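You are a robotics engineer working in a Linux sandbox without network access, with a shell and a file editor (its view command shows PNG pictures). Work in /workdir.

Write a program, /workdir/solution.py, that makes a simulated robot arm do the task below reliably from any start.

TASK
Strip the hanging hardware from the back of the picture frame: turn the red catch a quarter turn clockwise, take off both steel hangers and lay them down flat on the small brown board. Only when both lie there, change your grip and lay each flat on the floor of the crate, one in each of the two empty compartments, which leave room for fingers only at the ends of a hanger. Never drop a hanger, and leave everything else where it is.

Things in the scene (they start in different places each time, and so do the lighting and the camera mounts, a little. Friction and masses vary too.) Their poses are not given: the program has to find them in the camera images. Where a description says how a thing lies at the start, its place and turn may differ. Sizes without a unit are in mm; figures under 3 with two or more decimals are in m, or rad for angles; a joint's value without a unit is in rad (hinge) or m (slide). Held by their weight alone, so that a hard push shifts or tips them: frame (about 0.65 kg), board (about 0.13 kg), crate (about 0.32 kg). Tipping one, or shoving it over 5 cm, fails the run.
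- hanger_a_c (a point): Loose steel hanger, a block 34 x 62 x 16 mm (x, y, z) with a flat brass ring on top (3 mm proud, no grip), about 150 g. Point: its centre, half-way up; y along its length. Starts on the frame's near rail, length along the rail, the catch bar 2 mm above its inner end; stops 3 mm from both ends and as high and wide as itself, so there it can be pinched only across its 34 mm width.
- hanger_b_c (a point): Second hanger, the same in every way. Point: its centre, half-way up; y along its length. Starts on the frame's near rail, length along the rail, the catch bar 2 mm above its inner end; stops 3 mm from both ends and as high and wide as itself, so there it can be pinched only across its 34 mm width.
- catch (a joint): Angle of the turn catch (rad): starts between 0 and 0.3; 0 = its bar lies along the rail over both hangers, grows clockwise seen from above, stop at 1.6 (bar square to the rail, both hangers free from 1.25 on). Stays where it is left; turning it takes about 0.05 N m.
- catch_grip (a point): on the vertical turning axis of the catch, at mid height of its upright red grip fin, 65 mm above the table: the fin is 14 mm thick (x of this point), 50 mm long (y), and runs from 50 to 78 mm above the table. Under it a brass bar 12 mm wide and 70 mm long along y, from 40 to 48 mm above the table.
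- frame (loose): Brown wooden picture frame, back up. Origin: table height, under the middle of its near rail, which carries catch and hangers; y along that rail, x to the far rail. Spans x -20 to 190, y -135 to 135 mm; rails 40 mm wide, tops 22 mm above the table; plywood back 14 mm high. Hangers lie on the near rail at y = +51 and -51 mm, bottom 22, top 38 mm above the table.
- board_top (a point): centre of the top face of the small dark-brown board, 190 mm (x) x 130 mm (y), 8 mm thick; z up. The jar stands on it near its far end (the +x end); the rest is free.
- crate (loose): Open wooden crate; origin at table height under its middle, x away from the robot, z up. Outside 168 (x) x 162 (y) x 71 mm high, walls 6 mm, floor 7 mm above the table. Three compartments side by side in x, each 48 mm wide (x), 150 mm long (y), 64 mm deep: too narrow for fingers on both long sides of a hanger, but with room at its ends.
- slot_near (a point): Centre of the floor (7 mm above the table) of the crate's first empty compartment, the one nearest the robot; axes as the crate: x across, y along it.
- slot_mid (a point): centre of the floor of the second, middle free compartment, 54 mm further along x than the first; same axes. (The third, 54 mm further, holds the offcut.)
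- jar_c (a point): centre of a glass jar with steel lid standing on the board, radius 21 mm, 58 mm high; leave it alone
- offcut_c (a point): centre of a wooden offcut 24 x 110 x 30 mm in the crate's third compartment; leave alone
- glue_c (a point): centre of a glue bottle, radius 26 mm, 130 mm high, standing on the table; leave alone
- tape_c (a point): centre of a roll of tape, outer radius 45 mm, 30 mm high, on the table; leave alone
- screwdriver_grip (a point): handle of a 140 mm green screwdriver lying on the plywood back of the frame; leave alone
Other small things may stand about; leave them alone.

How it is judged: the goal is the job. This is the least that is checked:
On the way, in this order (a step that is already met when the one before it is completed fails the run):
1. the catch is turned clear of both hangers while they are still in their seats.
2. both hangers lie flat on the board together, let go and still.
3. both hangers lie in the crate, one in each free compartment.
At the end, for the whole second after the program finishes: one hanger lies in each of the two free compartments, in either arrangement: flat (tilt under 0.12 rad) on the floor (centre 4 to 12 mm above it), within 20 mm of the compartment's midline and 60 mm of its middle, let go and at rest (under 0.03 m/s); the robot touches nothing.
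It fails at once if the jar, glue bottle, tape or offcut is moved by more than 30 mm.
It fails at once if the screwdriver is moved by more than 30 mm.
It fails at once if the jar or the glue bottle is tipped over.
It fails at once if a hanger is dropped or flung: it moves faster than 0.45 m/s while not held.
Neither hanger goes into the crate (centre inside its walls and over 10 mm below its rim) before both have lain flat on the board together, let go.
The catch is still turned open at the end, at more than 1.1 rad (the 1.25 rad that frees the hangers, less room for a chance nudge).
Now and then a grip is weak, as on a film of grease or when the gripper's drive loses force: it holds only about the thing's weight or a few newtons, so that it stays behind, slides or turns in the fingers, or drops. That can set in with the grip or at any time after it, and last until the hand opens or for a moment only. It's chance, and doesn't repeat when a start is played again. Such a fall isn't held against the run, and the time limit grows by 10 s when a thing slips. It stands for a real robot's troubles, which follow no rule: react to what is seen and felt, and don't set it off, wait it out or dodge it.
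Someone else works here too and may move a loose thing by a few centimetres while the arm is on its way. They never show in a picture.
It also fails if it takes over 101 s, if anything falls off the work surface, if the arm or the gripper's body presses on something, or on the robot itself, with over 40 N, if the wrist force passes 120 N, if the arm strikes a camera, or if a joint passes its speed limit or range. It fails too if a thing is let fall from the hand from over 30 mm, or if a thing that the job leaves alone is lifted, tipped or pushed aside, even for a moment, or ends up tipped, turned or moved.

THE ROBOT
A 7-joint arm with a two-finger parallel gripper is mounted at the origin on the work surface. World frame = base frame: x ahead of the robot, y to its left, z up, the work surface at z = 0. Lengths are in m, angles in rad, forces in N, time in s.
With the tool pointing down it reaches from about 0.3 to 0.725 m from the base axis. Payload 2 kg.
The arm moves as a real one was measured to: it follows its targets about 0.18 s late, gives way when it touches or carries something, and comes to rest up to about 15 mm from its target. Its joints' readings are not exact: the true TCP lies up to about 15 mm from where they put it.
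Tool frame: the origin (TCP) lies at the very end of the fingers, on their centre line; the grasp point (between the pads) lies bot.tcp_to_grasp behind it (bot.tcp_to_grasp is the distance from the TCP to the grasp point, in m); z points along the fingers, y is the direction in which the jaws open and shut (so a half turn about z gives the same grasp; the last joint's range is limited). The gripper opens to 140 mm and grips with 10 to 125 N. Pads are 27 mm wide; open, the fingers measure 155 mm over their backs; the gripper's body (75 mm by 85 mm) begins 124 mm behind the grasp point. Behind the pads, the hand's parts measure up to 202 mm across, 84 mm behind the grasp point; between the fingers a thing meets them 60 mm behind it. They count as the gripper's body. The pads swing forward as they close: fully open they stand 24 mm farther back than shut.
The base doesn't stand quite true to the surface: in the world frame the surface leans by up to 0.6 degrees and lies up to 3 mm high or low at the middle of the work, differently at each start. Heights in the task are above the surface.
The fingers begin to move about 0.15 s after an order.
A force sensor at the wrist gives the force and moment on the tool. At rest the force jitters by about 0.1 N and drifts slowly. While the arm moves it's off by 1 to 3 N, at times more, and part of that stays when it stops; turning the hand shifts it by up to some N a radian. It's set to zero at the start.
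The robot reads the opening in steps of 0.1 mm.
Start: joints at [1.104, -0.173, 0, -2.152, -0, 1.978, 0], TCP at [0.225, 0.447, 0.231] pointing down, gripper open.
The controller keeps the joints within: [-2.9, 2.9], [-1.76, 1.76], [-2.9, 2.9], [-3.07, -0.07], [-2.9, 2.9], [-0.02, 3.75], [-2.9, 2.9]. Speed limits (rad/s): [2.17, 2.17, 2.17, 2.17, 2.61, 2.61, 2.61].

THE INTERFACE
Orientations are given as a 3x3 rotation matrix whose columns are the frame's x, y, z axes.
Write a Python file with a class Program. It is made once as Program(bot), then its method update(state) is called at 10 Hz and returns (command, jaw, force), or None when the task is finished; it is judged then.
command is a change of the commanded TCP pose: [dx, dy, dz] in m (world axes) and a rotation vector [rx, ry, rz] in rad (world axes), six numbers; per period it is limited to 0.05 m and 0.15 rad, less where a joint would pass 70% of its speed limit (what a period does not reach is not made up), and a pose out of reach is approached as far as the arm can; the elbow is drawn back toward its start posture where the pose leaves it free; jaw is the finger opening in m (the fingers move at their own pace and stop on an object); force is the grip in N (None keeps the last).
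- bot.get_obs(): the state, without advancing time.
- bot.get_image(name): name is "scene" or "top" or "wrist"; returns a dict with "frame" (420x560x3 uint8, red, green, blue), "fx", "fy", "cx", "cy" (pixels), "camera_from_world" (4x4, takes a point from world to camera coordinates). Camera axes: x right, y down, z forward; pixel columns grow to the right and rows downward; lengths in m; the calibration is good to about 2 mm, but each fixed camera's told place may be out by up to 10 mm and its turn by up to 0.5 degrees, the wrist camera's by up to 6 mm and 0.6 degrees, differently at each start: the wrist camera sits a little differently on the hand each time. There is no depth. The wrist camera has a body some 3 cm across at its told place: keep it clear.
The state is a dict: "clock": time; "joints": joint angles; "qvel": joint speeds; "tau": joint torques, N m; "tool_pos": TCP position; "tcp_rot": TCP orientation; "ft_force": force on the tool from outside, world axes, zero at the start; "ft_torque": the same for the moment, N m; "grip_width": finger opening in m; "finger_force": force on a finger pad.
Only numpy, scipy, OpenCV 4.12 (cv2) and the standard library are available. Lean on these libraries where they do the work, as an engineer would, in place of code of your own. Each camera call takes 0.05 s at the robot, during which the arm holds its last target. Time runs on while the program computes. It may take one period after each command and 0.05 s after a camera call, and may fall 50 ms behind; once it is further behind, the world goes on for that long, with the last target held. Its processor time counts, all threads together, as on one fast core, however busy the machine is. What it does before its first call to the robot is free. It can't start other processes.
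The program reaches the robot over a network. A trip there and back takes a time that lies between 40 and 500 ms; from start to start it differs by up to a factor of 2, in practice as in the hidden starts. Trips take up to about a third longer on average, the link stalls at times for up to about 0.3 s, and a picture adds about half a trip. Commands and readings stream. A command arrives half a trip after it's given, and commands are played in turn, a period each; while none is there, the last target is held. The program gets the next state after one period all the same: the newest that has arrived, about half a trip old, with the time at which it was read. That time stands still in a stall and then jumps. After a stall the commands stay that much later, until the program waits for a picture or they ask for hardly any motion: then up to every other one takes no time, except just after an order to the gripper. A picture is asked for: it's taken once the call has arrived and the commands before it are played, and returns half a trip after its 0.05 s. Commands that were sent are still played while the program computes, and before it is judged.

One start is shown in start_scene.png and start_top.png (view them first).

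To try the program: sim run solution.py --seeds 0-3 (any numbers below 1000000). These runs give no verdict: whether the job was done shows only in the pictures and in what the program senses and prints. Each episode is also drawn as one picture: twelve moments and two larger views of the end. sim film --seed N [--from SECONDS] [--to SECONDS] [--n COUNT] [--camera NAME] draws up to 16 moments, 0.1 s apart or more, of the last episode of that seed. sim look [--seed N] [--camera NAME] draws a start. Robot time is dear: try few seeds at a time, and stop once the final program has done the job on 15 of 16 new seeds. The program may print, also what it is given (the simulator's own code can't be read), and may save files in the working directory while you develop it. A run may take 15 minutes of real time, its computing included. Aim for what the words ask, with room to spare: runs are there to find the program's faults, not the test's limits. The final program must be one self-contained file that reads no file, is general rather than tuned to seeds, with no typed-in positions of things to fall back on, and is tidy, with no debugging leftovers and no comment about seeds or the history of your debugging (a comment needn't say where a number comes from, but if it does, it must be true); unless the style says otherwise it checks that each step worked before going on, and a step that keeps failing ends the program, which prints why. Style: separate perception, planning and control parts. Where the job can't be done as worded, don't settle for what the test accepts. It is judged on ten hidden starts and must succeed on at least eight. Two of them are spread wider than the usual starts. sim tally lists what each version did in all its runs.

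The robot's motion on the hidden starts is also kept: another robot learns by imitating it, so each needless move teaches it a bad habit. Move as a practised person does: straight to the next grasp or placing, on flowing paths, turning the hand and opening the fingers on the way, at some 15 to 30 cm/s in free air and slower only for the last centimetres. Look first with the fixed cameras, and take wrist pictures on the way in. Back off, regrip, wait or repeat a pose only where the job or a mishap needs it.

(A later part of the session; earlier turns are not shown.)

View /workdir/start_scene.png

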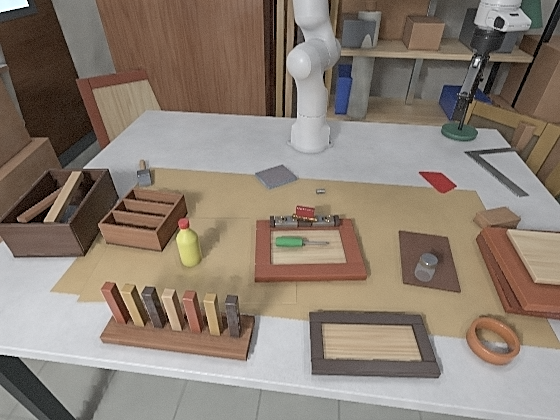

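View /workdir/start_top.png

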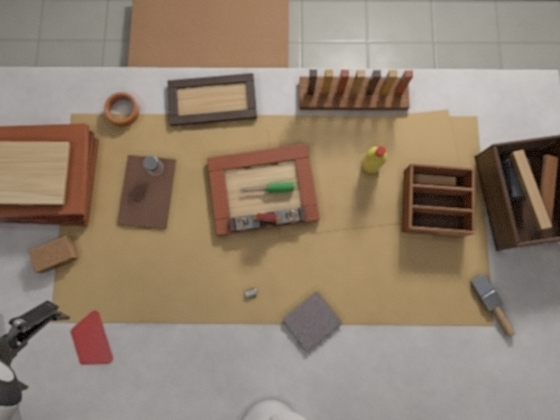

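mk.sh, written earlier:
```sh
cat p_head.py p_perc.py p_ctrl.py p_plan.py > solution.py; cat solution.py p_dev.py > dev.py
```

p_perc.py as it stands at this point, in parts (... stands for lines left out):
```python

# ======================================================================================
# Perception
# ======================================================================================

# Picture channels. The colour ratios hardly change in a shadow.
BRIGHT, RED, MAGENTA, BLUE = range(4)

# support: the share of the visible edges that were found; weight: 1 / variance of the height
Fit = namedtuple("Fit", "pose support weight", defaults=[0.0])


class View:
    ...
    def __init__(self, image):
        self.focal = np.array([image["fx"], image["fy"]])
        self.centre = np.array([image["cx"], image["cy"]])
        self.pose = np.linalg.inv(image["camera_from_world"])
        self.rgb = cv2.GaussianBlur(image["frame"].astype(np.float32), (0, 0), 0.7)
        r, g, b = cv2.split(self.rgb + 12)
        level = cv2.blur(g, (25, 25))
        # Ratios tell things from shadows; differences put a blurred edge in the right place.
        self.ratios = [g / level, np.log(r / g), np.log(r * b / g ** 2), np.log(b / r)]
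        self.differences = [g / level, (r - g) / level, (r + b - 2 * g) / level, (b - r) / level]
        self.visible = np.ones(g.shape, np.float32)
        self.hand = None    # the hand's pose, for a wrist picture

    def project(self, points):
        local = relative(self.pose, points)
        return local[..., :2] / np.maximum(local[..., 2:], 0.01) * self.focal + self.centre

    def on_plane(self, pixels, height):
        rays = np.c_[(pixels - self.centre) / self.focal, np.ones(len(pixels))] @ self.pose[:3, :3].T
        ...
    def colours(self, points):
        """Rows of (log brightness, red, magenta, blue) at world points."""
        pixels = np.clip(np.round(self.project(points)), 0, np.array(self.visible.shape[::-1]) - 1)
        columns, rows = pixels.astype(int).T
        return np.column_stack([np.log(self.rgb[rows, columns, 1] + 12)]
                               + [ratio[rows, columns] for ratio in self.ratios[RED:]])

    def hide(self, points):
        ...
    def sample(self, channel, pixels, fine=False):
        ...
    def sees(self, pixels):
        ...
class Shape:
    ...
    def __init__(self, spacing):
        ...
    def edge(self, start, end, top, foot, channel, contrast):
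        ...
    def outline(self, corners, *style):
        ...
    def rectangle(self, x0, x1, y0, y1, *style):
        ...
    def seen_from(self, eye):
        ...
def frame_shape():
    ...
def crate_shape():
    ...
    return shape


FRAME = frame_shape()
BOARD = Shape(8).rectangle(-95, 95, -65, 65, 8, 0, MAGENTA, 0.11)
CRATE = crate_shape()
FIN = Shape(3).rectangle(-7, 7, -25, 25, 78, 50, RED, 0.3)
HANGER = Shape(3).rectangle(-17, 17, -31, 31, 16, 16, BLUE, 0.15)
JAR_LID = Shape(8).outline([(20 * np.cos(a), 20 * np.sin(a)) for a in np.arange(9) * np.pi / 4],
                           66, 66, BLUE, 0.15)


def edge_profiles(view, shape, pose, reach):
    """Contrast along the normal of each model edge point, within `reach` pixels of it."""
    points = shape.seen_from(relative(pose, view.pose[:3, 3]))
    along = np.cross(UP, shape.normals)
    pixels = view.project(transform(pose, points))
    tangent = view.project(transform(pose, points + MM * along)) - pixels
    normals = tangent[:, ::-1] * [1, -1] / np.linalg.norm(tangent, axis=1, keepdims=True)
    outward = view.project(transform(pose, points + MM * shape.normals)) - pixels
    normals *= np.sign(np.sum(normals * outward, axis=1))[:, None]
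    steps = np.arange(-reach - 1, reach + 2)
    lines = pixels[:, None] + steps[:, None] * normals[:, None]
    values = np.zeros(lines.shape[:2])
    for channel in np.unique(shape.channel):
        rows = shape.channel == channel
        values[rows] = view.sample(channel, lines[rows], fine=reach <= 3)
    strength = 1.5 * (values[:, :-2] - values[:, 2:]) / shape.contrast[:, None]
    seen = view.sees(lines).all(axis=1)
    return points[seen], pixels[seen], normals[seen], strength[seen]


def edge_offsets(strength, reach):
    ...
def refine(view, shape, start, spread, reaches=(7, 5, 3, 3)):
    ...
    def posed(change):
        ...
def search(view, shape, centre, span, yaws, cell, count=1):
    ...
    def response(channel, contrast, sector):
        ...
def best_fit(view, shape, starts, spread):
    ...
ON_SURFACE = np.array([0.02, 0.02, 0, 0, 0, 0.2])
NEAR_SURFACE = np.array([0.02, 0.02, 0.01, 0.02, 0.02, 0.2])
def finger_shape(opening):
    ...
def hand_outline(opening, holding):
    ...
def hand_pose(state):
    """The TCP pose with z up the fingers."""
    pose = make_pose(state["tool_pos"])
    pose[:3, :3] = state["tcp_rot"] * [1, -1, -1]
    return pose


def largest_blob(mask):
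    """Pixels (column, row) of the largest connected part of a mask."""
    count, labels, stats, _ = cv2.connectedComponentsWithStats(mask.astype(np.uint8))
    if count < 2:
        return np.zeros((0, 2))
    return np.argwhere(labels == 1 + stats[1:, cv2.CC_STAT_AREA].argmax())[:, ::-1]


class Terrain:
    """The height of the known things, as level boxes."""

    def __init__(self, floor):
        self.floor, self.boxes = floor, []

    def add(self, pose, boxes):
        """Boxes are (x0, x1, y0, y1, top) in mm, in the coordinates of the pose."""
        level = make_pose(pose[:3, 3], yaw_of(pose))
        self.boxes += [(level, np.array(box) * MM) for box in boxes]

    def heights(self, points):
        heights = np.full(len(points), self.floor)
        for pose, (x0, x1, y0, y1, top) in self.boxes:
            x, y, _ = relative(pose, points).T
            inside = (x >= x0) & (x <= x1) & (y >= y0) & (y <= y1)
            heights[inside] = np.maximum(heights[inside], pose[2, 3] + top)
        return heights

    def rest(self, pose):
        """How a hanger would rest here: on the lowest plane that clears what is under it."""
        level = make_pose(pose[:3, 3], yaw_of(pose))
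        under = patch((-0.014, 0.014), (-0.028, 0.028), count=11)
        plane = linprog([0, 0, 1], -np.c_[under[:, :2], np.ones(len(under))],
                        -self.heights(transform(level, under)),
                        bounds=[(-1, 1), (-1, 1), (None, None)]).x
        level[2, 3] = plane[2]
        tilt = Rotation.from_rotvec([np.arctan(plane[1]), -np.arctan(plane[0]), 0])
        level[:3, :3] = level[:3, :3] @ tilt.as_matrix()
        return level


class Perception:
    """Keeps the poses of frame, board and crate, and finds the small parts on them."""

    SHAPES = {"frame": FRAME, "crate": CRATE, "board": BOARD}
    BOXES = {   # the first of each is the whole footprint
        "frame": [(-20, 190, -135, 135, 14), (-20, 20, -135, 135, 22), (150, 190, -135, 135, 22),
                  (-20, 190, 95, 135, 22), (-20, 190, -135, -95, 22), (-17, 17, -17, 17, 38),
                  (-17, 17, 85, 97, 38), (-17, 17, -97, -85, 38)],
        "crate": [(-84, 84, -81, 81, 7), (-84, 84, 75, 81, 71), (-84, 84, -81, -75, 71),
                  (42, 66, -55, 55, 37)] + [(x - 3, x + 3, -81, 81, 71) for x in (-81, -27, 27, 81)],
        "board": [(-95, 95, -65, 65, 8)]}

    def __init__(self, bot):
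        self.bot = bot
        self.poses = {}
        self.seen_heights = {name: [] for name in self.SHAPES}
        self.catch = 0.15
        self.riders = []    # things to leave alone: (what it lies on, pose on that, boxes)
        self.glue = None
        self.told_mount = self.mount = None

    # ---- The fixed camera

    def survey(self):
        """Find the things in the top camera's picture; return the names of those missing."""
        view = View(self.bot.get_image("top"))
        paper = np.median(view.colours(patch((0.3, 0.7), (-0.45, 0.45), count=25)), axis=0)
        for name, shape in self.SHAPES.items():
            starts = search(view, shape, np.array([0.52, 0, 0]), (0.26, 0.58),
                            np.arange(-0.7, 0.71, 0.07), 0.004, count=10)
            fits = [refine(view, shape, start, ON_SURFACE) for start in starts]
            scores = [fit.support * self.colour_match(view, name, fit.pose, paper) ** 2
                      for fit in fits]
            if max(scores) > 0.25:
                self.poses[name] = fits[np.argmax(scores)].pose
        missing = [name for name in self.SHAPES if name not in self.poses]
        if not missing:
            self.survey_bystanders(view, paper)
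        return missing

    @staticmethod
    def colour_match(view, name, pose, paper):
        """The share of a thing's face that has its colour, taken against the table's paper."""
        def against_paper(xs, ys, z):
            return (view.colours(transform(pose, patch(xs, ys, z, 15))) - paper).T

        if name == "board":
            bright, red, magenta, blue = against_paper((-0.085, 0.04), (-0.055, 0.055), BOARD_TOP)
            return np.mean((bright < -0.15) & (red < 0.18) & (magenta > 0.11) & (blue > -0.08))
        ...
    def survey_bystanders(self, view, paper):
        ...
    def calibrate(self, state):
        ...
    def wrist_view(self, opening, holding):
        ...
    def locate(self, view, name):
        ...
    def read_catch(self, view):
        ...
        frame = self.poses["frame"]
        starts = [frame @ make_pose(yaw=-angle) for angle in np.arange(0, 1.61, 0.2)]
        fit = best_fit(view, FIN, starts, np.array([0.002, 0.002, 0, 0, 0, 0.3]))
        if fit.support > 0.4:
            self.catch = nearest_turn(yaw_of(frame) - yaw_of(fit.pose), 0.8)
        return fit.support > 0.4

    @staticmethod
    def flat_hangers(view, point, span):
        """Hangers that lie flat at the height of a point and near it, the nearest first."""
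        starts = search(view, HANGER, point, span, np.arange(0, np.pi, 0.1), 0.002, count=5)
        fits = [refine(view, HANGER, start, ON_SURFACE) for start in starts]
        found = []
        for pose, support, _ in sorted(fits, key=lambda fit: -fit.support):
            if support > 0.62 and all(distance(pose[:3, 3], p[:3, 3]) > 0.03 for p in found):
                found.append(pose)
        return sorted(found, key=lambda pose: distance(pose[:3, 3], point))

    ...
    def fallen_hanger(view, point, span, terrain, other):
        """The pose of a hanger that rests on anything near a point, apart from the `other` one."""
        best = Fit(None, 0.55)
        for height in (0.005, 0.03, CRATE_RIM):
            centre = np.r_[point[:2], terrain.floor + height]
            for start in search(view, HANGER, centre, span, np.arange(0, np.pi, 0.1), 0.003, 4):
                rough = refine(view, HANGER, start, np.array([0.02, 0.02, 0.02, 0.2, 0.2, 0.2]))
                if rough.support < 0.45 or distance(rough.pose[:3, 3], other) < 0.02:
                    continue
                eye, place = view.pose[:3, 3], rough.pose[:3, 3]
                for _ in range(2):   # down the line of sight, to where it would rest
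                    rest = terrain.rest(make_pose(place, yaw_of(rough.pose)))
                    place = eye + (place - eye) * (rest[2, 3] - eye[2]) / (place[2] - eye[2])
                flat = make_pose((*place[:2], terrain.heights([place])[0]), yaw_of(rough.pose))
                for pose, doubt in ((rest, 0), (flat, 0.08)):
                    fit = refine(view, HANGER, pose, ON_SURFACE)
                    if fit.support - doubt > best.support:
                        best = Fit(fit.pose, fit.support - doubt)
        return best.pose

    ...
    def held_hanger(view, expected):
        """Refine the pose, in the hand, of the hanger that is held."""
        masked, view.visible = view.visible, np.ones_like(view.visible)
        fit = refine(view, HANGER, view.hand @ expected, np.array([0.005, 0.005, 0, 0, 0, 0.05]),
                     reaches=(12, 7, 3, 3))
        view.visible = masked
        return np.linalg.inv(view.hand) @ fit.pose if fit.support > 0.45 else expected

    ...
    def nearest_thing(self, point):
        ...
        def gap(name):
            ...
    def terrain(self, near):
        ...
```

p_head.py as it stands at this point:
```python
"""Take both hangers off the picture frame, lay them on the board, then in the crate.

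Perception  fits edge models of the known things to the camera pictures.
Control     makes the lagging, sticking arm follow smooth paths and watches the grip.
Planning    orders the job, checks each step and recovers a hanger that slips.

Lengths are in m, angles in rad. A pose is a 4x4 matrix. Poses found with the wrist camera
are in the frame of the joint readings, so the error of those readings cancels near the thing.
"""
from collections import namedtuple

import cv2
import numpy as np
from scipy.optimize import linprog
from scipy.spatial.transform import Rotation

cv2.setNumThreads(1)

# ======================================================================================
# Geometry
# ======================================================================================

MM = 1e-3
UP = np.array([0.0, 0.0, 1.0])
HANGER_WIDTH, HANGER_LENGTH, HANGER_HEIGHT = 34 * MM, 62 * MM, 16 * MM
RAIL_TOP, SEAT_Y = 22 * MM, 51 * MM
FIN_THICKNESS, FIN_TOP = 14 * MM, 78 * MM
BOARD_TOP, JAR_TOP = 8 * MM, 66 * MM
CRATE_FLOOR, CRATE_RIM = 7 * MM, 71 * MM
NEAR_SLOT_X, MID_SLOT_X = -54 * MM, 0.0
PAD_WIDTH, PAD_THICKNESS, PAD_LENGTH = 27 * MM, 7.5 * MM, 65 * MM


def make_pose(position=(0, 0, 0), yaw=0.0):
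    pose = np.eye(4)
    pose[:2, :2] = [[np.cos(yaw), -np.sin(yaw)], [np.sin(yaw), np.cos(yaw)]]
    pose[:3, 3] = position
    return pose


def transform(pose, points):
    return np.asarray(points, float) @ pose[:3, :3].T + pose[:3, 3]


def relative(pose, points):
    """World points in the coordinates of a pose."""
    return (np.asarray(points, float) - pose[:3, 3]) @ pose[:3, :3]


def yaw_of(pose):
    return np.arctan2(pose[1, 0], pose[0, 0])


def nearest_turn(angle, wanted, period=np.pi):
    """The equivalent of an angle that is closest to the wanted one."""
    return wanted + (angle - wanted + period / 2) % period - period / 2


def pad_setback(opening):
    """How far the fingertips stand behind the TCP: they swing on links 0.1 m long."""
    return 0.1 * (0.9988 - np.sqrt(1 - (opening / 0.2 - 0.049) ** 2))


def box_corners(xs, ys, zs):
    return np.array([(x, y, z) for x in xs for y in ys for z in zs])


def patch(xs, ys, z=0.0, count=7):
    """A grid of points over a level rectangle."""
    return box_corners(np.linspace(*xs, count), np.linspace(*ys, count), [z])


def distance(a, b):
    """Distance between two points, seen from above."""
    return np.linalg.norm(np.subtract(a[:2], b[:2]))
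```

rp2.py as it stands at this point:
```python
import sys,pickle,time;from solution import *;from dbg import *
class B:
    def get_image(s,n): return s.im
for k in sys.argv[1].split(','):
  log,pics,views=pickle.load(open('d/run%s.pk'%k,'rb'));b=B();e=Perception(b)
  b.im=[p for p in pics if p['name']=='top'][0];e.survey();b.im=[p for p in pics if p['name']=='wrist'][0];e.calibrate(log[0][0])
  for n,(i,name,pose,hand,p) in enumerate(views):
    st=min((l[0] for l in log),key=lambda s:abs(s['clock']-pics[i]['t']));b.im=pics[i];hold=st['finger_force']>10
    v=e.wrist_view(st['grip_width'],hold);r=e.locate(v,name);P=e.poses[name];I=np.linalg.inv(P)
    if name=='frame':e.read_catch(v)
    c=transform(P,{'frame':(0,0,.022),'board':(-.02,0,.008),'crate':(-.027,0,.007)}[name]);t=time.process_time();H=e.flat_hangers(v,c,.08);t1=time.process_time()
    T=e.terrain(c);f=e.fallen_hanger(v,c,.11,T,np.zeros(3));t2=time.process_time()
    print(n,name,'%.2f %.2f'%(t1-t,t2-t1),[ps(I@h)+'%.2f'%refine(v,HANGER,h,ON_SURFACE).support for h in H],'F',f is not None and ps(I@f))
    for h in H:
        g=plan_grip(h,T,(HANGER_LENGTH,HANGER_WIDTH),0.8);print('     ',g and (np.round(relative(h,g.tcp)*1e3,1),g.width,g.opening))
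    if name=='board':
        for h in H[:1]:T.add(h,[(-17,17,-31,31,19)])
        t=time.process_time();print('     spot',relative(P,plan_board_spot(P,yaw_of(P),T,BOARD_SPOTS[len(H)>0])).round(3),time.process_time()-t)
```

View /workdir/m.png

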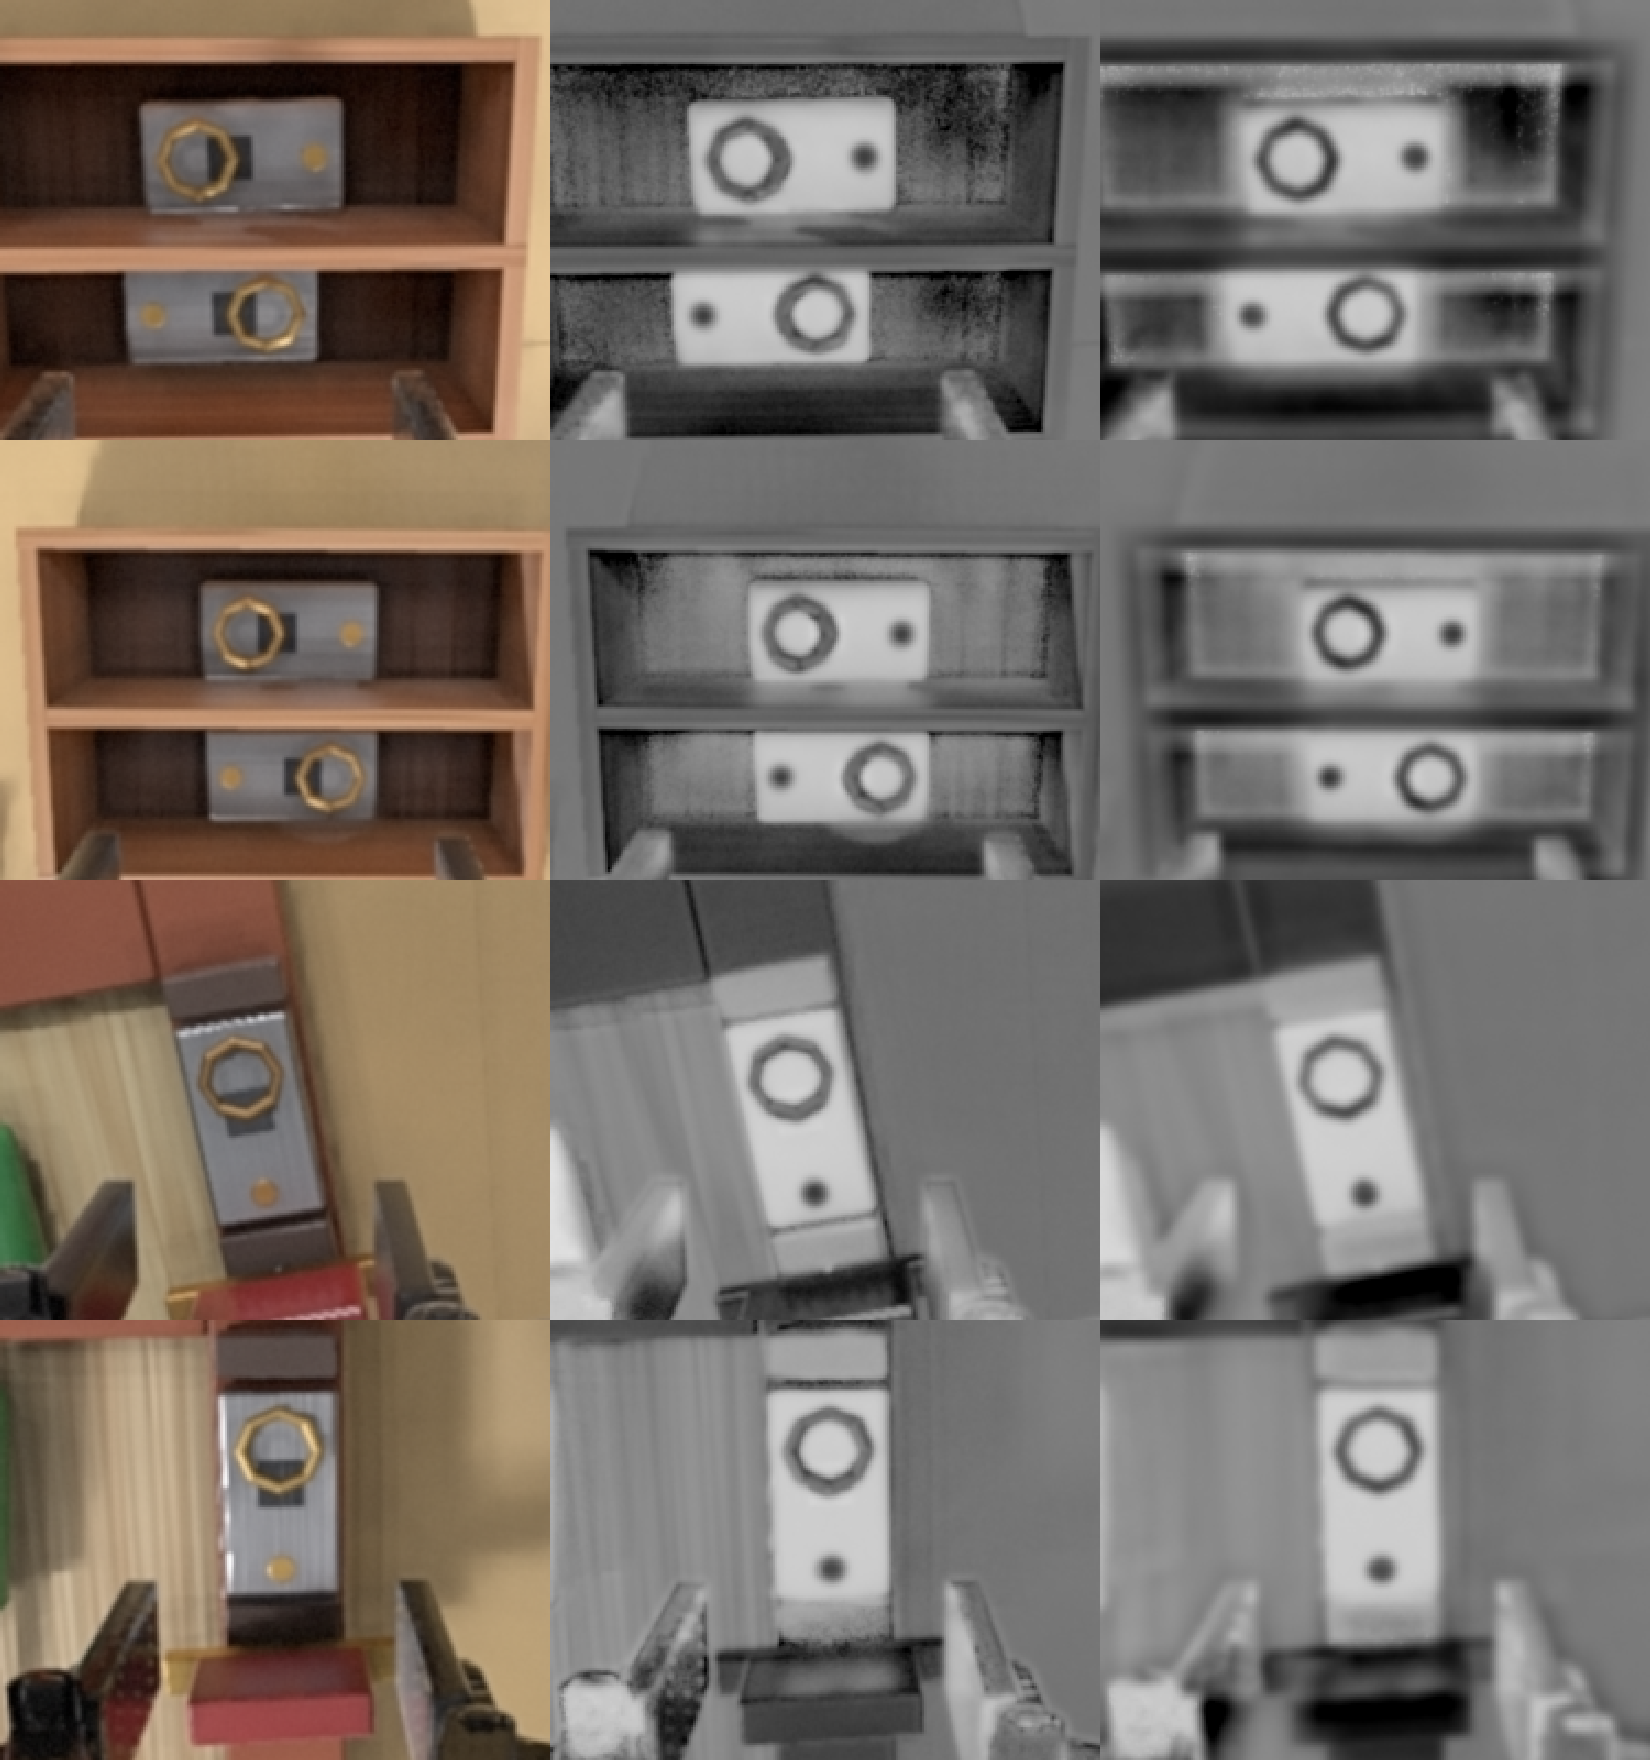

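```bash
cd /workdir; python3 - <<'E'
s=open('p_perc.py').read()
s=s.replace("BRIGHT, RED, MAGENTA, BLUE = range(4)","BRIGHT, RED, MAGENTA, BLUE, STEEL = range(5)")
s=s.replace('''        self.ratios = [g / level, np.log(r / g), np.log(r * b / g ** 2), np.log(b / r)]
        self.differences = [g / level, (r - g) / level, (r + b - 2 * g) / level, (b - r) / level]
''','''        bright, blue = g / level, np.log(b / r)
        steel = np.clip(blue, -0.27, 0.1)
        self.ratios = [bright, np.log(r / g), np.log(r * b / g ** 2), blue, steel]
        self.differences = [bright, (r - g) / level, (r + b - 2 * g) / level, blue, steel]
''').replace("self.ratios[RED:]","self.ratios[RED:STEEL]")
s=s.replace("16, 16, BLUE, 0.15)","16, 16, STEEL, 0.14)")
s=s.replace('''    seen = view.sees(lines).all(axis=1)
''','''    visible = view.sees(lines)
    strength *= visible[:, :-2] & visible[:, 2:]
    seen = visible[:, reach - 1:reach + 4].all(axis=1)
''')
s=s.replace('''def largest_blob''','''def fit_hanger(view, start, spread=ON_SURFACE):
    """Fit a hanger's top face; the support also counts how much of that face looks like steel."""
    fit = refine(view, HANGER, start, spread)
    face = patch((-0.015, 0.015), (-0.029, 0.029), HANGER_HEIGHT, 12)
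    pixels = view.project(transform(fit.pose, face))[None]
    seen = view.sees(pixels)
    if seen.mean() < 0.4:
        return Fit(start, 0.0)
    steel = np.mean(view.sample(STEEL, pixels)[seen] > -0.12)
    return Fit(fit.pose, fit.support * min(1.0, steel / 0.7))


def largest_blob''')
s=s.replace('''    def rest(self''','''    def hide_in(self, view, height):
        """Mask what stands above a height, and so in front of anything at that height."""
        for pose, (x0, x1, y0, y1, top) in self.boxes:
            low = height - pose[2, 3]
            if top > low + 0.02 and distance(pose[:3, 3], view.pose[:3, 3]) < 0.3:
                view.hide(transform(pose, box_corners((x0, x1), (y0, y1), (low, top))))

    def rest(self''')
s=s.replace('''    @staticmethod
    def flat_hangers(view, point, span):
        """Hangers that lie flat at the height of a point and near it, the nearest first."""
''','''    def flat_hangers(self, view, point, span):
        """Hangers that lie flat at the height of a point and near it, the nearest first."""
        view = view.copy()
        self.terrain(point).hide_in(view, point[2] + HANGER_HEIGHT)
''').replace("fits = [refine(view, HANGER, start, ON_SURFACE) for start in starts]","fits = [fit_hanger(view, start) for start in starts]")
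s=s.replace("rough = refine(view, HANGER, start, np","rough = fit_hanger(view, start, np").replace("fit = refine(view, HANGER, pose, ON_SURFACE)","fit = fit_hanger(view, pose)")
s=s.replace('''    def project(''','''    def copy(self):
        """The same picture with a mask of its own."""
        view = copy.copy(self)
        view.visible = self.visible.copy()
        return view

    def project(''')
s=s.replace("        masked, view.visible = view.visible, np.ones_like(view.visible)\n","        view = view.copy()\n        view.visible[:] = 1\n").replace("        view.visible = masked\n","")
open('p_perc.py','w').write(s)
s=open('p_head.py').read().replace("from collections","import copy\nfrom collections");open('p_head.py','w').write(s)
s=open('rp2.py').read()
s=s.replace("refine(v,HANGER,h,ON_SURFACE).support for h in H],'F',f is not None and ps(I@f))","fit_hanger(v,h).support+' b%.2f'%np.median(v.colours(transform(h,patch((-.015,.015),(-.029,.029),.016)))[:,3]) for h in H],'F',f is not None and ps(I@f)+'%.2f'%fit_hanger(v,f).support)\n    continue").replace("'%.2f %.2f'%(t1-t,t2-t1),","")
open('rp2.py','w').write(s)
E
sh mk.sh; python3 rp2.py 1,0,10,2,3,4,5,7 | sed 's/  */ /g'
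```

```text
0 frame ['[ -1.4 -50.4 22.0 | -0.0 -0.0 -179.7]0.82 b-0.02', '[ -0.4 52.4 22.0 | -0.0 -0.0 -179.6]0.85 b-0.03'] F [ -0.4 52.4 22.0 | -0.0 -0.0 -179.8]0.85
1 frame ['[ 0.4 22.0 22.0 | -0.0 0.0 -179.5]0.26 b-0.08', '[ -0.7 -50.3 22.0 | -0.0 0.0 179.7]0.83 b0.00', '[ 0.2 52.3 22.0 | -0.0 0.0 -179.5]1.00 b-0.01'] F [ 0.2 52.3 22.0 | -0.0 0.0 -179.6]1.00
2 board [] F False
3 frame ['[ 0.1 -50.1 22.0 | -0.0 0.0 -179.8]0.97 b-0.00'] F [ 0.1 -50.1 22.0 | -0.0 0.0 -179.8]0.97
4 board ['[ -7.2 -1.1 8.0 | 0.0 0.0 -179.9]1.00 b-0.00'] F [ -7.2 -1.1 8.0 | -0.0 -0.0 0.1]1.00
5 board ['[ -6.8 -0.4 8.0 | 0.0 0.0 -179.1]0.97 b0.00', '[ -62.4 1.4 8.0 | 0.0 0.0 179.5]1.00 b-0.00'] F [ -62.4 1.4 8.0 | 0.0 0.0 179.5]1.00
6 crate [] F False
7 board ['[ -5.9 -1.3 8.0 | -0.0 0.0 -179.5]1.00 b-0.00'] F [ -5.9 -1.3 8.0 | -0.0 0.0 -179.5]1.00
8 crate ['[ -47.0 4.4 7.0 | 0.0 -0.0 0.7]0.60 b-0.07'] F [ -47.0 4.4 7.0 | 0.0 -0.0 0.8]0.60
9 crate ['[ -47.2 4.6 7.0 | 0.0 -0.0 1.7]0.83 b-0.07', '[ 0.9 -2.8 7.0 | 0.0 -0.0 0.3]0.53 b-0.05'] F [ -48.1 4.6 7.0 | 0.0 -0.0 0.4]0.78
0 frame ['[ -0.6 50.6 22.0 | 0.0 -0.0 0.7]0.49 b-0.03'] F False
1 frame ['[ -1.7 -52.6 22.0 | 0.0 -0.0 0.0]0.67 b-0.01'] F [ -2.3 60.2 22.0 | 0.0 -0.0 0.2]0.86
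2 board [] F False
3 frame ['[ -2.0 51.5 22.0 | -0.0 0.0 0.2]0.65 b-0.01'] F [ -2.0 51.5 22.0 | -0.0 0.0 0.2]0.65
4 board ['[ -4.8 -0.7 8.0 | -0.0 0.0 -179.2]0.92 b0.01'] F [ -4.8 -0.7 8.0 | -0.0 0.0 -179.2]0.92
5 board ['[ -6.5 0.2 8.0 | -0.0 0.0 -178.9]0.98 b0.01', '[ -64.7 -2.1 8.0 | -0.0 -0.0 -179.9]1.00 b0.00'] F [ -64.7 -2.1 8.0 | -0.0 -0.0 -179.9]1.00
6 crate [] F False
0 frame ['[ -0.9 -50.6 22.0 | -0.0 -0.0 -179.7]0.76 b-0.02', '[ 0.2 52.2 22.0 | -0.0 -0.0 -179.5]0.68 b-0.06'] F [ -0.9 -50.6 22.0 | -0.0 -0.0 -179.7]0.76
1 frame ['[ -0.8 41.2 22.0 | 0.0 0.0 -179.8]0.23 b-0.09', '[ -0.5 -51.9 22.0 | 0.0 -0.0 -179.2]1.00 b-0.02'] F [ -0.5 -51.9 22.0 | 0.0 -0.0 -179.2]1.00
2 board [] F False
3 frame ['[ 0.5 21.0 22.0 | 0.0 -0.0 -179.9]0.26 b-0.10', '[ 0.2 51.4 22.0 | 0.0 -0.0 -179.2]1.00 b-0.03'] F [ 0.2 51.4 22.0 | 0.0 -0.0 -179.2]1.00
4 board ['[ -5.9 -0.3 8.0 | -0.0 0.0 -178.9]1.00 b-0.01'] F [ -5.9 -0.3 8.0 | -0.0 0.0 -178.9]1.00
5 board ['[ -7.1 0.1 8.0 | 0.0 0.0 -178.7]0.97 b-0.00', '[ -68.2 -0.7 8.0 | -0.0 -0.0 -179.3]1.00 b-0.01'] F [ -68.2 -0.7 8.0 | -0.0 -0.0 -179.3]1.00
6 crate [] F False
7 board ['[ -5.7 0.4 8.0 | -0.0 0.0 -178.9]1.00 b-0.02'] F [ -5.7 0.4 8.0 | -0.0 0.0 -178.9]1.00
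8 crate [] F False
9 crate ['[ -47.5 -1.7 7.0 | 0.0 0.0 1.2]0.76 b-0.09', '[ 4.6 -0.6 7.0 | 0.0 0.0 1.8]0.57 b-0.08'] F [ -48.2 -1.7 7.0 | 0.0 0.0 -0.2]0.76
0 frame ['[ -0.3 -50.6 22.0 | 0.0 0.0 0.7]0.72 b-0.02', '[ -1.2 51.3 22.0 | 0.0 0.0 0.2]0.70 b-0.05'] F [ -0.3 -50.6 22.0 | 0.0 0.0 0.7]0.72
1 frame ['[ 0.5 -50.2 22.0 | 0.0 -0.0 0.7]0.81 b-0.03', '[ -1.2 51.5 22.0 | 0.0 -0.0 1.1]0.80 b-0.02'] F [ 0.5 -50.2 22.0 | 0.0 -0.0 0.7]0.81
2 board [] F False
3 frame ['[ 0.3 -52.1 22.0 | 0.0 0.0 0.8]1.00 b-0.02'] F [ 0.3 -52.1 22.0 | 0.0 0.0 0.8]1.00
0 frame ['[ -0.1 -50.8 22.0 | -0.0 -0.0 -179.5]0.84 b-0.01', '[ -0.3 52.1 22.0 | -0.0 -0.0 -179.5]0.91 b-0.04'] F [ -0.1 -51.2 22.0 | -0.0 -0.0 -179.7]0.86
1 frame ['[ -0.3 41.5 22.0 | -0.0 -0.0 -179.7]0.29 b-0.08', '[ 0.7 -50.1 22.0 | 0.0 -0.0 -179.7]1.00 b0.00'] F [ 0.7 -50.1 22.0 | 0.0 -0.0 -179.7]1.00
2 board [] F False
3 frame ['[ -0.3 51.7 22.0 | -0.0 -0.0 -179.7]1.00 b0.00'] F [ -0.3 51.7 22.0 | -0.0 -0.0 -179.7]1.00
0 frame ['[ -0.5 50.6 22.0 | 0.0 0.0 0.5]0.50 b-0.04'] F False
1 frame ['[ -0.7 -53.0 22.0 | 0.0 0.0 -1.9]0.67 b-0.01', '[ -1.8 63.5 22.0 | 0.0 0.0 0.4]0.85 b-0.16'] F [ -3.0 63.8 30.6 | 15.9 -0.5 2.2]0.86
2 board [] F False
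3 frame ['[ -2.4 51.4 22.0 | 0.0 -0.0 0.1]0.67 b-0.02'] F [ -2.5 51.4 22.0 | 0.0 -0.0 0.1]0.67
0 frame ['[ -1.2 -50.4 22.0 | -0.0 -0.0 -179.6]0.74 b-0.02', '[ -0.1 52.0 22.0 | -0.0 -0.0 -179.4]0.68 b-0.06'] F [ -1.2 -50.4 22.0 | -0.0 -0.0 -179.6]0.74
1 frame ['[ -1.0 51.2 22.0 | -0.0 0.0 -179.8]0.41 b-0.08', '[ -0.5 -52.0 22.0 | 0.0 -0.0 -179.3]1.00 b-0.02'] F [ -0.5 -52.0 22.0 | 0.0 -0.0 -179.3]1.00
2 board [] F False
3 frame ['[ 0.2 21.0 22.0 | -0.0 -0.0 179.7]0.25 b-0.10', '[ 0.4 51.5 22.0 | -0.0 -0.0 -179.5]0.88 b-0.02'] F [ 0.4 51.5 22.0 | -0.0 -0.0 -179.6]0.88
0 frame ['[ -1.3 51.7 22.0 | 0.0 -0.0 -179.6]0.49 b-0.03'] F False
1 frame ['[ -2.1 50.7 22.0 | 0.0 -0.0 -179.9]0.66 b-0.01', '[ -1.6 -50.8 22.0 | -0.0 -0.0 -178.9]0.73 b-0.01'] F [ -1.6 -50.8 22.0 | -0.0 -0.0 -179.1]0.73
```

```bash
cd /workdir; python3 - <<'E'
s=open('p_perc.py').read()
s=s.replace("(r + b - 2 * g) / level, blue, steel]","(r + b - 2 * g) / level, blue, blue]").replace("seen.mean() < 0.4","seen.mean() < 0.6").replace("[seen] > -0.12","[seen] > -0.14").replace("np.clip(blue, -0.27, 0.1)","np.clip(blue, -0.3, 0.1)")
open('p_perc.py','w').write(s)
E
sh mk.sh; python3 rp2.py 1,0,10,4,7 | sed 's/  */ /g' | grep -v board
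```

```text
0 frame ['[ -1.9 -50.6 22.0 | -0.0 -0.0 -179.0]0.88 b-0.01', '[ -1.6 52.3 22.0 | -0.0 -0.0 179.1]0.67 b-0.04'] F [ -3.4 -70.0 32.1 | 17.6 0.7 178.0]0.63
1 frame ['[ -0.8 -50.3 22.0 | -0.0 0.0 180.0]1.00 b0.00', '[ -0.3 51.8 22.0 | -0.0 0.0 -179.9]1.00 b-0.01'] F [ -0.8 -50.3 22.0 | -0.0 0.0 180.0]1.00
3 frame ['[ -0.3 -50.7 22.0 | -0.0 0.0 -179.9]0.94 b-0.00'] F [ -0.3 -50.7 22.0 | -0.0 0.0 -179.9]0.94
6 crate [] F False
8 crate ['[ -49.1 5.0 7.0 | 0.0 -0.0 0.4]0.91 b-0.06'] F [ -48.7 4.8 7.0 | 0.0 -0.0 0.9]0.91
9 crate ['[ -49.1 4.9 7.0 | 0.0 -0.0 1.2]0.91 b-0.06', '[ 1.6 -2.6 7.0 | 0.0 -0.0 0.7]0.60 b-0.06'] F [ -48.6 5.0 7.0 | 0.0 -0.0 1.3]0.86
0 frame ['[ -3.0 50.4 22.0 | 0.0 -0.0 0.2]0.66 b-0.02', '[ -1.2 -51.9 22.0 | 0.0 -0.0 3.1]0.64 b-0.03'] F [ -2.9 66.0 22.0 | 0.0 -0.0 -0.4]0.66
1 frame ['[ -1.5 -52.5 22.0 | 0.0 -0.0 -0.1]1.00 b-0.01'] F [ -1.5 -52.5 22.0 | 0.0 -0.0 -0.1]1.00
3 frame ['[ -1.4 51.0 22.0 | 0.0 0.0 0.1]1.00 b-0.01'] F [ -1.4 51.0 22.0 | -0.0 0.0 0.1]1.00
6 crate [] F False
0 frame ['[ -1.2 -51.2 22.0 | -0.0 -0.0 -179.1]0.80 b-0.03', '[ -0.7 52.1 22.0 | -0.0 -0.0 179.4]0.72 b-0.06'] F [ -1.2 -51.2 22.0 | -0.0 -0.0 -179.1]0.80
1 frame ['[ -1.0 -21.9 22.0 | 0.0 0.0 -179.7]0.40 b-0.10', '[ -0.6 41.9 22.0 | 0.0 0.0 -179.9]0.38 b-0.12', '[ -0.9 -52.3 22.0 | -0.0 0.0 -179.7]1.00 b-0.02'] F [ -0.9 -52.3 22.0 | -0.0 0.0 -179.7]1.00
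3 frame ['[ -0.1 50.9 22.0 | 0.0 -0.0 -179.6]1.00 b-0.03'] F [ -0.1 50.8 22.0 | 0.0 -0.0 -179.6]1.00
6 crate [] F False
8 crate [] F False
9 crate ['[ -49.5 -1.6 7.0 | 0.0 0.0 0.1]0.81 b-0.06', '[ 5.1 -0.7 7.0 | 0.0 0.0 -0.8]0.95 b-0.07'] F [ 4.4 -0.8 7.0 | 0.0 0.0 -0.0]0.95
0 frame ['[ -2.7 50.4 22.0 | 0.0 0.0 -0.0]0.75 b-0.04', '[ -2.2 -51.9 22.0 | 0.0 0.0 0.1]0.82 b-0.03'] F [ -2.2 -51.9 22.0 | 0.0 0.0 0.1]0.82
1 frame ['[ -1.1 -22.8 22.0 | 0.0 0.0 0.0]0.41 b-0.11', '[ -1.1 -52.8 22.0 | 0.0 0.0 -0.2]1.00 b-0.01'] F [ -1.1 -52.8 22.0 | 0.0 0.0 -0.2]1.00
3 frame ['[ -1.7 51.0 22.0 | 0.0 -0.0 0.2]1.00 b-0.03'] F [ -1.7 51.1 22.0 | 0.0 -0.0 0.1]1.00
0 frame ['[ -2.7 -20.7 22.0 | -0.0 0.0 -0.5]0.35 b-0.28', '[ -2.8 -51.3 22.0 | 0.0 -0.0 -179.8]0.86 b-0.08', '[ -2.8 51.4 22.0 | -0.0 -0.0 -179.9]0.83 b-0.04'] F [ -2.8 -51.2 22.0 | 0.0 -0.0 -179.8]0.86
1 frame ['[ -1.3 50.6 22.0 | -0.0 -0.0 179.9]1.00 b-0.02', '[ -1.2 -51.2 22.0 | -0.0 -0.0 -179.8]1.00 b-0.01'] F [ -1.2 -51.2 22.0 | -0.0 -0.0 -179.8]1.00
```

```bash
cd /workdir; python3 - <<'E'
s=open('p_perc.py').read()
s=s.replace('''        view = view.copy()
        self.terrain(point).hide_in(view, point[2] + HANGER_HEIGHT)
''','''        if self.nearest_thing(point)[0] == "crate":
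            view = view.copy()
            self.terrain(point).hide_in(view, point[2] + HANGER_HEIGHT)
''')
open('p_perc.py','w').write(s)
E
sh mk.sh; sim run dev.py --seeds 3-6 | grep -v "^ *0.0 "
```

```text
seed 3: ran (48.81 s, 0.13 s of it while the program computed)
  peaks (forces smoothed over 0.04 s; joint_speed as a share of its limit): {'wrist_N': 13.79, 'joint_speed': 0.45}
  printed:
      3.0   locate frame True [ 461.  -106.7   -2.5] 0.038 z -2.5 sup 0.86
      4.9   gripped [-0.3 -0.7 -1.3] 12.3 catch 0.26
      8.9   locate frame True [ 461.4 -107.1   -2.6] 0.04 z -2.7 sup 0.85
      8.9     hanger frame [-0.9 51.1 22. ] yaw 0.00 tilt 0.00 
     10.8   gripped [ 0.7 -0.4  0.6] 32.0 catch 1.55
     13.1   locate board True [508.7 314.4  -1.2] -0.072 z -1.2 sup 0.90
     14.9     hanger board [-5.7  0.8  8. ] yaw 0.00 tilt 0.00 
     15.2   set True [ 1.8  0.6 -0.3] inhand [ 0.4  0.  -5. ]
     18.0   locate frame True [ 459.5 -106.8   -2.5] 0.039 z -2.3 sup 0.82
     18.0     hanger frame [ -0.1 -52.5  22. ] yaw 0.00 tilt 0.00 
     19.9   gripped [0.8 0.2 0. ] 32.0 catch 1.57
     22.6   locate board True [ 5.080e+02  3.155e+02 -5.000e-01] -0.072 z 2.2 sup 0.84
     22.6     hanger board [-2.6 -0.   8. ] yaw -0.01 tilt 0.00 
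     24.1     hanger board [-64.8   0.    8. ] yaw -0.00 tilt 0.00 
     24.4   set True [ 2.6 -0.1 -1.5] inhand [-0.2  0.  -4.4]
     26.6   locate board True [505.5 316.1  -2.2] -0.074 z -3.0 sup 1.00
     26.6     hanger board [-2.4  1.2  8. ] yaw -0.00 tilt 0.00 
     26.6     hanger board [-61.2  -0.8   8. ] yaw -0.01 tilt 0.00 
     28.3   gripped [1.  0.5 0.4] 60.2 catch 1.57
     32.0   locate crate True [ 396.  -404.2   -3.9] -0.067 z -3.9 sup 0.88
     34.1     hanger crate [ 0.8 -1.3  7. ] yaw 0.00 tilt 0.00 
     34.4   set True [ 1.6 -1.4 -0.8] inhand [ 2.  -0.1 -2.1]
     38.1   locate board True [504.8 313.1  -2.5] -0.075 z -2.9 sup 0.88
     38.1     hanger board [-1.8  1.1  8. ] yaw 0.00 tilt 0.00 
     40.1   gripped [ 1.8 -0.4  0.6] 60.2 catch 1.57
     43.8   locate crate True [ 394.9 -403.2   -4.4] -0.064 z -5.5 sup 0.85
     45.5     hanger crate [-53.2  -1.7   7. ] yaw 0.01 tilt 0.00 
     45.8   set True [ 1.  -2.2 -2.3] inhand [-0.2 -0.8 -2.3]
     47.3   locate crate True [ 394.8 -404.5   -4.4] -0.068 z -4.4 sup 0.91
     47.3     hanger crate [-0.1 -4.1  7. ] yaw -0.00 tilt 0.00 
     47.3     hanger crate [-56.1  -4.3   7. ] yaw 0.01 tilt 0.00 
     47.3 Done: both hangers lie flat in the crate.
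     47.3 saved run 12
seed 4: ran (47.91 s, 0.14 s of it while the program computed)
  peaks (forces smoothed over 0.04 s; joint_speed as a share of its limit): {'wrist_N': 12.13, 'joint_speed': 0.52}
  printed:
      3.2   locate frame True [ 570.5 -117.7    1.8] -0.163 z 1.8 sup 0.92
      5.6   gripped [ 1.2  1.  -1.9] 12.4 catch 0.23
      9.8   locate frame True [ 571.  -119.8    2.3] -0.162 z 5.4 sup 0.72
      9.8     hanger frame [ -0.3 -50.6  22. ] yaw 0.00 tilt 0.00 
     11.8   gripped [ 0.6 -0.4  1. ] 32.2 catch 1.55
     13.5   locate board True [ 469.  -363.7    4. ] 0.048 z 4.0 sup 0.88
     14.9     hanger board [-6.6 -0.3  8. ] yaw 0.00 tilt 0.00 
     15.2   set True [ 0.9 -0.5 -1.5] inhand [ 0.3  0.  -5.4]
     17.4   locate frame True [ 572.3 -117.6    2.3] -0.163 z 2.6 sup 0.89
     17.4     hanger frame [-0.6 51.3 22. ] yaw 0.01 tilt 0.00 
     19.2   gripped [ 1.1 -1.   0.7] 32.2 catch 1.56
     21.5   locate board True [ 468.6 -362.4    3.8] 0.049 z 3.2 sup 0.84
     21.5     hanger board [-6.6 -0.8  8. ] yaw 0.00 tilt 0.00 
     22.9     hanger board [-66.8  -0.4   8. ] yaw 0.00 tilt 0.00 
     23.2   set True [ 1.5 -0.5 -0.9] inhand [ 0.8  0.  -5. ]
     25.4   locate board True [ 470.5 -364.2    3.6] 0.053 z 3.1 sup 0.94
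     25.4     hanger board [-67.5  -0.1   8. ] yaw 0.01 tilt 0.00 
     25.4     hanger board [-7.8  0.2  8. ] yaw 0.01 tilt 0.00 
     27.1   gripped [ 1.4 -2.3  1.1] 60.2 catch 1.56
     30.7   locate crate True [502.8 349.    2.3] -0.143 z 2.3 sup 0.95
     32.9     hanger crate [0.9 1.2 7. ] yaw 0.02 tilt 0.00 
     33.2   set True [ 1.8  0.9 -1.5] inhand [ 0.7  0.2 -2.7]
     36.9   locate board True [ 469.8 -364.2    3.4] 0.047 z 3.2 sup 0.88
     36.9     hanger board [-7.1 -0.4  8. ] yaw 0.00 tilt 0.00 
     39.3   gripped [ 1.7 -3.8  0.6] 60.2 catch 1.56
     43.0   locate crate True [502.5 349.4   2.2] -0.14 z 1.9 sup 0.89
     44.6     hanger crate [-54.9  -1.1   7. ] yaw 0.02 tilt 0.00 
     44.9   set True [ 0.9  0.7 -0.9] inhand [ 2.6  0.1 -2.3]
     46.4   locate crate True [503.2 348.1   2.2] -0.144 z 2.4 sup 0.97
     46.4     hanger crate [ 2.6 -0.6  7. ] yaw 0.01 tilt 0.00 
     46.4     hanger crate [-52.1  -1.5   7. ] yaw 0.00 tilt 0.00 
     46.4 Done: both hangers lie flat in the crate.
     46.4 saved run 11
seed 5: ran (48.25 s, 0.12 s of it while the program computed)
  peaks (forces smoothed over 0.04 s; joint_speed as a share of its limit): {'wrist_N': 18.09, 'joint_speed': 0.48}
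  printed:
      2.5   locate frame True [483.3 117.   -1.1] -0.08 z -1.1 sup 0.75
      4.6   gripped [ 0.7  0.  -1.8] 12.4 catch 0.29
      8.8   locate frame True [ 4.855e+02  1.188e+02 -2.000e-01] -0.08 z 1.6 sup 0.81
      8.8     hanger frame [-1.  50.5 22. ] yaw -0.00 tilt 0.00 
     10.9   gripped [ 1.5 -1.1  0.3] 32.2 catch 1.47
     12.7   locate board True [469.2 383.7   2.4] -0.169 z 2.4 sup 0.87
     14.2     hanger board [-5.8  2.5  8. ] yaw 0.00 tilt 0.00 
     14.6   set True [2.7 2.4 2.7] inhand [ 1.   0.  -4.7]
     16.8   locate frame True [4.853e+02 1.183e+02 2.000e-01] -0.083 z 1.2 sup 0.77
     16.8     hanger frame [ -1.1 -52.   22. ] yaw 0.01 tilt 0.00 
     18.9   gripped [-0.6  0.4 -1.3] 32.3 catch 1.54
     21.0   locate board True [469.5 384.6   3. ] -0.17 z 4.9 sup 0.86
     21.0     hanger board [-3.1  2.4  8. ] yaw -0.01 tilt 0.00 
     22.5     hanger board [-66.9   1.6   8. ] yaw -0.00 tilt 0.00 
     22.9   set True [ 1.9  1.5 -0. ] inhand [-0.4  0.  -3.1]
     25.0   locate board True [467.4 385.2   2.4] -0.168 z 2.2 sup 0.98
     25.0     hanger board [-2.3  3.1  8. ] yaw -0.00 tilt 0.00 
     25.0     hanger board [-61.9   1.9   8. ] yaw 0.00 tilt 0.00 
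     26.9   gripped [ 0.3  1.  -0.8] 60.3 catch 1.54
     30.6   locate crate True [ 431.8 -297.3   -2.9] -0.169 z -2.9 sup 0.94
     32.5     hanger crate [ 2.3 -0.5  7. ] yaw 0.03 tilt 0.00 
     32.9   set True [ 2.7 -0.4 -0.9] inhand [ 1.5  0.8 -0.8]
     36.5   locate board True [467.9 381.7   2.1] -0.164 z 1.6 sup 0.90
     36.5     hanger board [-2.2  3.4  8. ] yaw -0.00 tilt 0.00 
     39.0   gripped [ 2.6  3.9 -0.2] 60.2 catch 1.54
     42.4   locate crate True [ 431.2 -297.1   -3.2] -0.167 z -3.8 sup 0.83
     44.7     hanger crate [-57.1  -2.2   7. ] yaw 0.01 tilt 0.00 
     45.1   set True [-2.7 -4.7 -1.7] inhand [-2.8 -0.2 -1.4]
     46.6   locate crate True [ 431.1 -297.8   -3.3] -0.168 z -3.4 sup 0.95
     46.6     hanger crate [ 1.9 -5.1  7. ] yaw 0.01 tilt 0.00 
     46.6     hanger crate [-42.6 -22.4   7. ] yaw 1.57 tilt 0.00 
     46.6 Done: both hangers lie flat in the crate.
     46.6 saved run 13
seed 6: ran (54.75 s, 0.23 s of it while the program computed)
  peaks (forces smoothed over 0.04 s; joint_speed as a share of its limit): {'wrist_N': 14.37, 'joint_speed': 0.48}
  printed:
      3.3   locate frame True [ 572.5 -116.8    1.6] -0.042 z 1.6 sup 0.84
      5.7   gripped [ 0.7 -1.7 -2.7] 12.4 catch 0.28
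      9.7   locate frame True [ 575.1 -116.3    1.8] -0.041 z 2.0 sup 0.89
      9.7     hanger frame [ 0.8 51.3 22. ] yaw 0.00 tilt 0.00 
     11.7   gripped [ 0.5 -0.9  0. ] 32.2 catch 1.57
     14.2   locate board True [573.3 351.7   3.4] -0.02 z 3.4 sup 0.84
     16.8     hanger board [-4.5  1.2  8. ] yaw 0.00 tilt 0.00 
     17.4   set True [ 3.7  1.1 -2. ] inhand [ 0.9  0.  -4.4]
     20.4   locate frame True [ 572.1 -119.8    1.3] -0.037 z 0.2 sup 0.85
     20.4     hanger frame [ -0.1 -50.8  22. ] yaw 0.00 tilt 0.00 
     22.5   gripped [ 1.4 -0.5 -0.1] 32.2 catch 1.55
     25.4   locate board True [573.  353.1   3.9] -0.017 z 5.6 sup 0.78
     25.4     hanger board [-0.3  1.5  8. ] yaw -0.01 tilt 0.00 
     26.9     hanger board [-66.4  -0.1   8. ] yaw -0.01 tilt 0.00 
     27.3   set True [ 1.2 -0.9 -1.8] inhand [ 0.5  0.  -4.3]
     29.4   locate board True [571.3 353.    3. ] -0.02 z 2.6 sup 0.98
     29.4     hanger board [-0.2  2.5  8. ] yaw -0.00 tilt 0.00 
     29.4     hanger board [-63.3   0.5   8. ] yaw -0.00 tilt 0.00 
     31.4   gripped [1.3 0.5 0.6] 60.2 catch 1.55
     35.0   locate crate True [ 484.6 -380.5    3.3] 0.006 z 3.3 sup 0.90
     37.4     hanger crate [ 1.4 -0.3  7. ] yaw -0.00 tilt 0.00 
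     37.7   set True [ 2.1 -0.2 -1.7] inhand [ 4.   0.7 -2.3]
     41.6   locate board True [572.  349.4   2.6] -0.022 z 1.9 sup 0.87
     41.6     hanger board [-0.3  2.7  8. ] yaw -0.00 tilt 0.00 
     43.8   gripped [2.1 0.2 2.1] 60.2 catch 1.55
     47.7   locate crate True [ 483.9 -380.3    3.1] 0.008 z 2.4 sup 0.91
     49.6     hanger crate [-56.9  -0.1   7. ] yaw -0.00 tilt 0.00 
     49.9   set True [-0.9 -1.5 -3.3] inhand [-1.1 -0.3 -3.8]
     51.4   locate crate True [ 484.3 -380.8    3. ] 0.007 z 2.8 sup 0.90
     51.4     hanger crate [-57.4  -3.    7. ] yaw -0.00 tilt 0.00 
     51.4 Setback: a hanger is not seen flat in its compartment
     52.3   locate crate True [ 484.5 -381.2    3. ] 0.007 z 3.0 sup 0.83
     52.3     hanger crate [ 0.5 -2.4  7. ] yaw -0.00 tilt 0.00 
     53.2   locate crate True [ 484.3 -381.     3. ] 0.006 z 3.0 sup 0.84
     53.2     hanger crate [-57.5  -3.    7. ] yaw -0.01 tilt 0.00 
     53.2     hanger crate [ 0.9 -2.4  7. ] yaw -0.01 tilt 0.00 
     53.2 Done: both hangers lie flat in the crate.
     53.2 saved run 14
seed 3 drawn, picture: /workdir/pics/film_20_3.png
seed 4 drawn, picture: /workdir/pics/film_20_4.png
seed 5 drawn, picture: /workdir/pics/film_20_5.png
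seed 6 drawn, picture: /workdir/pics/film_20_6.png
4 run
```

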